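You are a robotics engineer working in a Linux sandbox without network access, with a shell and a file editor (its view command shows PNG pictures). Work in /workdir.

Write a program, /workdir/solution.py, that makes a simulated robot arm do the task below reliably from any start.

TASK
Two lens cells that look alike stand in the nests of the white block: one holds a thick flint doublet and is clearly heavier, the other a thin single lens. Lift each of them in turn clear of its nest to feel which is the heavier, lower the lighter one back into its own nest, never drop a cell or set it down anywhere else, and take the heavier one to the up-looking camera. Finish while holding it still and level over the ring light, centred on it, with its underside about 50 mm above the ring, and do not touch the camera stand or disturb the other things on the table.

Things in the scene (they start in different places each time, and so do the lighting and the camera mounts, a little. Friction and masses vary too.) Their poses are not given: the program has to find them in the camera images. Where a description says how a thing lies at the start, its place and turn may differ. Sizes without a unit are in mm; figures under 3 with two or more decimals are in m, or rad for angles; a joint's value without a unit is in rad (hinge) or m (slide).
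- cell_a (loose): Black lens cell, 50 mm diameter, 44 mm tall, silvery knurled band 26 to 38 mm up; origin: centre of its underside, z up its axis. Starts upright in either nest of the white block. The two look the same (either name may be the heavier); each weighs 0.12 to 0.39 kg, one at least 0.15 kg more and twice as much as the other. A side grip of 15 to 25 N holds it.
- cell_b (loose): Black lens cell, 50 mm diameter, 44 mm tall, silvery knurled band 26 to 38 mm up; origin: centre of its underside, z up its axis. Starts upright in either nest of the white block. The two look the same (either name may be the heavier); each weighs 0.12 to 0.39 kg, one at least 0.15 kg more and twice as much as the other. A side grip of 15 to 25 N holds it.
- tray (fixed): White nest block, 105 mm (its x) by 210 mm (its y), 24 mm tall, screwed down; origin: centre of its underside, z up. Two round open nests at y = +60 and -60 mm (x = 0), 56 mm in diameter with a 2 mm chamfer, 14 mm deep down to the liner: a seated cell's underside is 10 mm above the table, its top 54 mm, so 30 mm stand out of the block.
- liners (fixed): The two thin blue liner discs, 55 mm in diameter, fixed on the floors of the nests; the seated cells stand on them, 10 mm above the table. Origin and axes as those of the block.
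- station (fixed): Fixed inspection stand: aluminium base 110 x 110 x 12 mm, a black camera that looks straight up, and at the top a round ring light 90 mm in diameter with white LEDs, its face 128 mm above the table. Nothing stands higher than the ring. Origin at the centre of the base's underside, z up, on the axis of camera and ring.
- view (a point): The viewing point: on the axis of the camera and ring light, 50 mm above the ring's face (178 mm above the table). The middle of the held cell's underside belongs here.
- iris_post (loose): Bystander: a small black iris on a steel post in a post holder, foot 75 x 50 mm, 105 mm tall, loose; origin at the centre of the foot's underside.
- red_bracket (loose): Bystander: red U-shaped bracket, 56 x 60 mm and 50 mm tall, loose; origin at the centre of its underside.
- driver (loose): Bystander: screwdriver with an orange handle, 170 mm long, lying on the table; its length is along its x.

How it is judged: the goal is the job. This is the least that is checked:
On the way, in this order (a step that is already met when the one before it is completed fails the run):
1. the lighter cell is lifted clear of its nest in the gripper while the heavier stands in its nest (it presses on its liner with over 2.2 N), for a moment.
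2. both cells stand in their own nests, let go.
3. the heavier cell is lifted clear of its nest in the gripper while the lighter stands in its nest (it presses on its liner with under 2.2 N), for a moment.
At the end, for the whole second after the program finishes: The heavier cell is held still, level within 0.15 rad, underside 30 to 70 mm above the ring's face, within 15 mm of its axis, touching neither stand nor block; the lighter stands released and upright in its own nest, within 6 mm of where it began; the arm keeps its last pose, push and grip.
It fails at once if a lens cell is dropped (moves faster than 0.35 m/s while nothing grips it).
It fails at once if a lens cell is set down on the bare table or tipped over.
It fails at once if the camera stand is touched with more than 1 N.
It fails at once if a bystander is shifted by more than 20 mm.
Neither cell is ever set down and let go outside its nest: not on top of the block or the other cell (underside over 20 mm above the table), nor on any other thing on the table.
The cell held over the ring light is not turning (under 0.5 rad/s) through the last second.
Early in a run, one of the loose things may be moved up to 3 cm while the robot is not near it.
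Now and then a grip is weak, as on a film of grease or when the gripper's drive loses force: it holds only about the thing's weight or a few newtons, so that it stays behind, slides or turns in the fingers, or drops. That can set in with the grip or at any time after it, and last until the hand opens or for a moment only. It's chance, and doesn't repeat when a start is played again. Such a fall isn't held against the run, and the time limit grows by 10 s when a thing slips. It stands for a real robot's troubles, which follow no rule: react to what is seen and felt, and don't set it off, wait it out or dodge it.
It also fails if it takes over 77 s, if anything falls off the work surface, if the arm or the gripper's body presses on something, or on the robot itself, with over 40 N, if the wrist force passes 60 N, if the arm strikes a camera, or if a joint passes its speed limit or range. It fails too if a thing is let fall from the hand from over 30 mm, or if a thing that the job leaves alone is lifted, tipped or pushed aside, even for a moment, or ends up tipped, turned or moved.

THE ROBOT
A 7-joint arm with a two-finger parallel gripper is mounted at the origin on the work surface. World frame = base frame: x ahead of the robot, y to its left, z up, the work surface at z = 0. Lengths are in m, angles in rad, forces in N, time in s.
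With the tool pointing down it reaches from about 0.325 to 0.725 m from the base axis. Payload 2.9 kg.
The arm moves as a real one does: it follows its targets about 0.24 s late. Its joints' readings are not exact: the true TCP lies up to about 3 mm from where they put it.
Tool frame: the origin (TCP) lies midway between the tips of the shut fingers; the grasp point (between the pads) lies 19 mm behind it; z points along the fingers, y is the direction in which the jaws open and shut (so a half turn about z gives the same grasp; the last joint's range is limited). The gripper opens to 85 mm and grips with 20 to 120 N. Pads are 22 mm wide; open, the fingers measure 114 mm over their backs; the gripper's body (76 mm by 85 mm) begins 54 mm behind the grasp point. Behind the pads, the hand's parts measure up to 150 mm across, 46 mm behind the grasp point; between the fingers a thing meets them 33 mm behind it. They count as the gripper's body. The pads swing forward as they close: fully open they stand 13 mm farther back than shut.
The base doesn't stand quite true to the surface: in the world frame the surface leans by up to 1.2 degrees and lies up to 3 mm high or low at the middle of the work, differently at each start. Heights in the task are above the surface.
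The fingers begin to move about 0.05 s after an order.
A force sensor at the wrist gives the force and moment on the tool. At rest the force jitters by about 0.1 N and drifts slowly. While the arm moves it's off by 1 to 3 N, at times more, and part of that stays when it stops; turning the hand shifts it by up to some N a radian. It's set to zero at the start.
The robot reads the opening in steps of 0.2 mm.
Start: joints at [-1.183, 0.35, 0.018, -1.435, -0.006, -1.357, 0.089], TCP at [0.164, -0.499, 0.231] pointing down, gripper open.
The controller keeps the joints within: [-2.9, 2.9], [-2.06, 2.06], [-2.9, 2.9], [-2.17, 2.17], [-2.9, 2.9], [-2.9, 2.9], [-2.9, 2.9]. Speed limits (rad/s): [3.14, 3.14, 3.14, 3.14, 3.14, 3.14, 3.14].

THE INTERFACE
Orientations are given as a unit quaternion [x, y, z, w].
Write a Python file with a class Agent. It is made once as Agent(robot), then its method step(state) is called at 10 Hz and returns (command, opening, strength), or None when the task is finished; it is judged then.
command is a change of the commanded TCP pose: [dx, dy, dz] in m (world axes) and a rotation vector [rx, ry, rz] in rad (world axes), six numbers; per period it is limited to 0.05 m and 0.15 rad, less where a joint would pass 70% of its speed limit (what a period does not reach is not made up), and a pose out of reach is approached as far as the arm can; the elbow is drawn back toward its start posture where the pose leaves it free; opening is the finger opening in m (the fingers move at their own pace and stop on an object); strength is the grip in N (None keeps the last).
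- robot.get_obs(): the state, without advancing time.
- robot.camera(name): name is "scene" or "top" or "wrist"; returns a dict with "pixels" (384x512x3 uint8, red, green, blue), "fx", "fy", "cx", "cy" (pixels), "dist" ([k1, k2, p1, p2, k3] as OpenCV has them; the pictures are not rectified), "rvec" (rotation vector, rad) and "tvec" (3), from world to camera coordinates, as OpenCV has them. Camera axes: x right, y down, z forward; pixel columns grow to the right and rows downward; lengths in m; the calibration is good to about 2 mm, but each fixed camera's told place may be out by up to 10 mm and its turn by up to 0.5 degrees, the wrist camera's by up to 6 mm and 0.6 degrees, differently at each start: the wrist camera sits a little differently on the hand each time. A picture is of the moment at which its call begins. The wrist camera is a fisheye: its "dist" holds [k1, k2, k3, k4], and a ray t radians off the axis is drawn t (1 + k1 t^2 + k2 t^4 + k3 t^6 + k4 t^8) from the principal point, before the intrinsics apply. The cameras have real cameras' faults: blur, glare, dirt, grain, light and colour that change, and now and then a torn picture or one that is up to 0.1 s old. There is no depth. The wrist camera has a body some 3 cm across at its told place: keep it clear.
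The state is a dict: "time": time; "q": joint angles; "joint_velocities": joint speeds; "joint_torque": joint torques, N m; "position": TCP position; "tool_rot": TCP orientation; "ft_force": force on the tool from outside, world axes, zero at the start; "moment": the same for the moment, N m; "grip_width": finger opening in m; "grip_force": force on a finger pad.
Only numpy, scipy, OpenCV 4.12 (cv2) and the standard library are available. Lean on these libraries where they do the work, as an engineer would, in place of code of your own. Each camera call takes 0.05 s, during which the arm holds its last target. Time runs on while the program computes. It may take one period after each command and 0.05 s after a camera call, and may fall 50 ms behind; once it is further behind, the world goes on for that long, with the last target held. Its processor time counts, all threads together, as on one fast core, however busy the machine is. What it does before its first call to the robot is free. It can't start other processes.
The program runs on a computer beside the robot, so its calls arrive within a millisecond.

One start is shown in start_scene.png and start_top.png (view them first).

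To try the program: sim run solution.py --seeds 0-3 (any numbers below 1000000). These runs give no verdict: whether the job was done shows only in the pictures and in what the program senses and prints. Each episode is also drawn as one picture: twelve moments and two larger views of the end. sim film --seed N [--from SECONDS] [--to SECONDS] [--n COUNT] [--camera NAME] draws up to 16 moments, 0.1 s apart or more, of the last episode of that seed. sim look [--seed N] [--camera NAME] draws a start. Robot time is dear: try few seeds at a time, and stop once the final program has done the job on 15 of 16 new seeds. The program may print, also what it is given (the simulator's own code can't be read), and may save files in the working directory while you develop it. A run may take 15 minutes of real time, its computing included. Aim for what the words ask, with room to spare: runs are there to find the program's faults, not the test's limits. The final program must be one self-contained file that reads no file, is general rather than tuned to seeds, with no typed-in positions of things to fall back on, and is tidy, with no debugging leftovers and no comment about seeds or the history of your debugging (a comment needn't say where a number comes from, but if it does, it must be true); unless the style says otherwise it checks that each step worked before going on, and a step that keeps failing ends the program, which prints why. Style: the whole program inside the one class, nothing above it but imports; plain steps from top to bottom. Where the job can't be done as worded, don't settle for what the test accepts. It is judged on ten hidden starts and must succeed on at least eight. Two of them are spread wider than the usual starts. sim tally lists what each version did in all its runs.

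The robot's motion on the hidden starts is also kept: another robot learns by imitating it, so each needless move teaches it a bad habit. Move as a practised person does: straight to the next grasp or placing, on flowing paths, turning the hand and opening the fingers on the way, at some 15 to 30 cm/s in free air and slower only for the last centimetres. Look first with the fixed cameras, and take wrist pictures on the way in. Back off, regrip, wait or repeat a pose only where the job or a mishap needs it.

View /workdir/start_scene.png

View /workdir/start_top.png

```bash
cd /workdir; ls -la; sim --help; sim run --help; sim look --help; sim film --help; nproc; python3 -c "import sys;print(sys.version)"; python3 -m pip list 2>/dev/null
```

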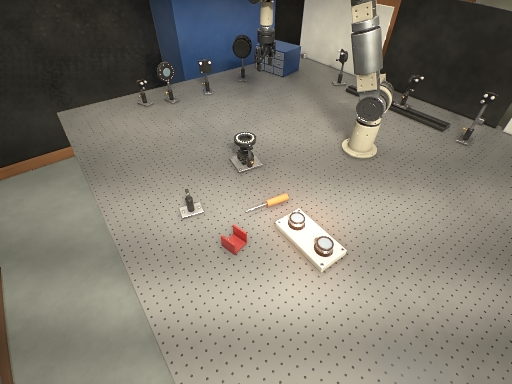

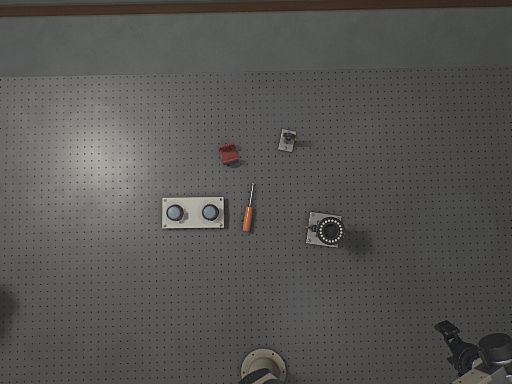

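```text
total 500
drwxr-xr-x  3 agent agent   4096 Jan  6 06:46 .
drwxr-xr-x 23 root  root    4096 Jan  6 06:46 ..
drwxr-xr-x  2 agent agent   4096 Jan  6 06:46 pics
-rw-r--r--  1 agent agent 226313 Jan  1  1970 start_scene.png
-rw-r--r--  1 agent agent 269984 Jan  1  1970 start_top.png
usage: sim [-h] {run,look,film,tally} ...

positional arguments:
  {run,look,film,tally}

options:
  -h, --help            show this help message and exit
usage: sim run [-h] [--seeds SEEDS] [--film] program

positional arguments:
  program

options:
  -h, --help     show this help message and exit
  --seeds SEEDS
  --film
usage: sim look [-h] [--seed SEED] [--camera CAMERA]

options:
  -h, --help       show this help message and exit
  --seed SEED
  --camera CAMERA
usage: sim film [-h] [--seed SEED] [--from START] [--to STOP] [--n N]
                [--camera CAMERA]

options:
  -h, --help       show this help message and exit
  --seed SEED
  --from START
  --to STOP
  --n N
  --camera CAMERA
4
3.13.15 (main, Aug  5 2026, 12:25:43) [GCC 15.3.0]
```

```bash
cd /workdir; mkdir -p d; cat > grab.py <<'E'
import numpy as np, cv2, pickle, os, time
class Agent:
    def __init__(s, robot):
        s.r=robot
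    def step(s, st):
        d={'st':st}
        for n in ['top','scene','wrist']:
            d[n]=s.r.camera(n)
        d['top2']=s.r.camera('top')
        d['scene2']=s.r.camera('scene')
        k=len([f for f in os.listdir('/workdir/d') if f.startswith('g')])
        pickle.dump(d,open('/workdir/d/g%02d_%d.pkl'%(k,int(time.time()*1000)%100000),'wb'))
        if k==0:
            print(st)
        for n in ['top','scene','wrist']:
            print(n,{a:np.round(b,4).tolist() for a,b in d[n].items() if a!='pixels'})
        return None
E
time sim run grab.py --seeds 0-3; ls d pics; sim tally
```

```text
seed 0: ran (1.64 s, 0.09 s of it while the program computed)
  peaks (forces smoothed over 0.04 s; joint_speed as a share of its limit): {'wrist_N': 0.95, 'joint_speed': 0.0}
  printed:
    top {'fx': 366.2027, 'fy': 366.2027, 'cx': 255.5, 'cy': 191.5, 'dist': [-0.0, 0.0, 0.0, 0.0, 0.0], 'rvec': [2.165, -2.188, 0.0771], 'tvec': [0.0184, 0.615, 1.2206]}
    scene {'fx': 270.992, 'fy': 270.256, 'cx': 253.124, 'cy': 185.908, 'dist': [0.057, -0.05, 0.0, 0.0, 0.0], 'rvec': [0.8355, 2.5509, -1.0522], 'tvec': [0.454, -0.1712, 1.2443]}
    wrist {'fx': 335.44, 'fy': 335.2, 'cx': 255.5, 'cy': 191.5, 'dist': [-0.012, 0.0, 0.0, 0.0], 'rvec': [-0.4957, 3.0325, 0.4261], 'tvec': [0.0171, 0.4671, 0.516]}
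seed 1: ran (1.55 s)
  peaks (forces smoothed over 0.04 s; joint_speed as a share of its limit): {'wrist_N': 0.2, 'joint_speed': 0.0}
  printed:
    top {'fx': 366.2027, 'fy': 366.2027, 'cx': 255.5, 'cy': 191.5, 'dist': [-0.0, 0.0, 0.0, 0.0, 0.0], 'rvec': [2.1603, -2.2044, 0.0771], 'tvec': [0.044, 0.6065, 1.2411]}
    scene {'fx': 270.992, 'fy': 270.256, 'cx': 253.124, 'cy': 185.908, 'dist': [0.057, -0.05, 0.0, 0.0, 0.0], 'rvec': [0.8654, 2.5085, -1.074], 'tvec': [0.4415, -0.1898, 1.2204]}
    wrist {'fx': 335.44, 'fy': 335.2, 'cx': 255.5, 'cy': 191.5, 'dist': [-0.012, 0.0, 0.0, 0.0], 'rvec': [-0.4839, 3.0356, 0.4079], 'tvec': [0.0144, 0.4723, 0.5168]}
seed 2: ran (1.6 s, 0.05 s of it while the program computed)
  peaks (forces smoothed over 0.04 s; joint_speed as a share of its limit): {'wrist_N': 0.28, 'joint_speed': 0.0}
  printed:
    top {'fx': 366.2027, 'fy': 366.2027, 'cx': 255.5, 'cy': 191.5, 'dist': [-0.0, 0.0, 0.0, 0.0, 0.0], 'rvec': [2.1955, -2.1642, 0.1104], 'tvec': [0.0033, 0.6186, 1.2393]}
    scene {'fx': 270.992, 'fy': 270.256, 'cx': 253.124, 'cy': 185.908, 'dist': [0.057, -0.05, 0.0, 0.0, 0.0], 'rvec': [0.866, 2.546, -1.0868], 'tvec': [0.4725, -0.1899, 1.2389]}
    wrist {'fx': 335.44, 'fy': 335.2, 'cx': 255.5, 'cy': 191.5, 'dist': [-0.012, 0.0, 0.0, 0.0], 'rvec': [-0.4957, 3.0345, 0.4199], 'tvec': [0.0176, 0.4698, 0.517]}
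seed 3: ran (1.63 s, 0.08 s of it while the program computed)
  peaks (forces smoothed over 0.04 s; joint_speed as a share of its limit): {'wrist_N': 0.39, 'joint_speed': 0.0}
  printed:
    {'time': 0.0, 'q': array([-1.17909963,  0.3498369 ,  0.02231595, -1.44124795, -0.00650979,
           -1.35655812,  0.09083627]), 'joint_velocities': array([ 0.0120925 ,  0.0010209 , -0.00113261, -0.00300801,  0.00185411,
           -0.00203889,  0.00046674]), 'joint_torque': array([-9.00858703e-01, -3.52852418e+01, -1.43385947e+00,  1.22176940e+01,
           -2.07496894e+00,  2.46837634e-02,  1.22862246e-02]), 'position': array([ 0.16666077, -0.49563204,  0.2285685 ]), 'tool_rot': array([ 0.81168415, -0.58408863, -0.00223922, -0.00207295]), 'ft_force': array([0., 0., 0.]), 'moment': array([-0.00138946, -0.00193161, -0.00295376]), 'grip_force': 0.0, 'grip_width': 0.08537399999999999}
    top {'fx': 366.2027, 'fy': 366.2027, 'cx': 255.5, 'cy': 191.5, 'dist': [-0.0, 0.0, 0.0, 0.0, 0.0], 'rvec': [2.2022, -2.1515, 0.0681], 'tvec': [0.0221, 0.5908, 1.2457]}
    scene {'fx': 270.992, 'fy': 270.256, 'cx': 253.124, 'cy': 185.908, 'dist': [0.057, -0.05, 0.0, 0.0, 0.0], 'rvec': [0.8789, 2.5565, -1.0785], 'tvec': [0.4721, -0.1968, 1.2264]}
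    wrist {'fx': 335.44, 'fy': 335.2, 'cx': 255.5, 'cy': 191.5, 'dist': [-0.012, 0.0, 0.0, 0.0], 'rvec': [-0.4963, 3.0295, 0.417], 'tvec': [0.014, 0.4681, 0.5167]}
4 run
d:
g00_50839.pkl
g01_50960.pkl
g02_51250.pkl
g03_51514.pkl

pics:
version 1, grab.py: 4 runs, on seeds 0-3; peak wrist force 1 N, highest fall 0 mm, largest shift of a thing to be left alone 0 mm
The program as it stands hasn't run.

real	0m19.295s
user	0m0.037s
sys	0m0.004s
```

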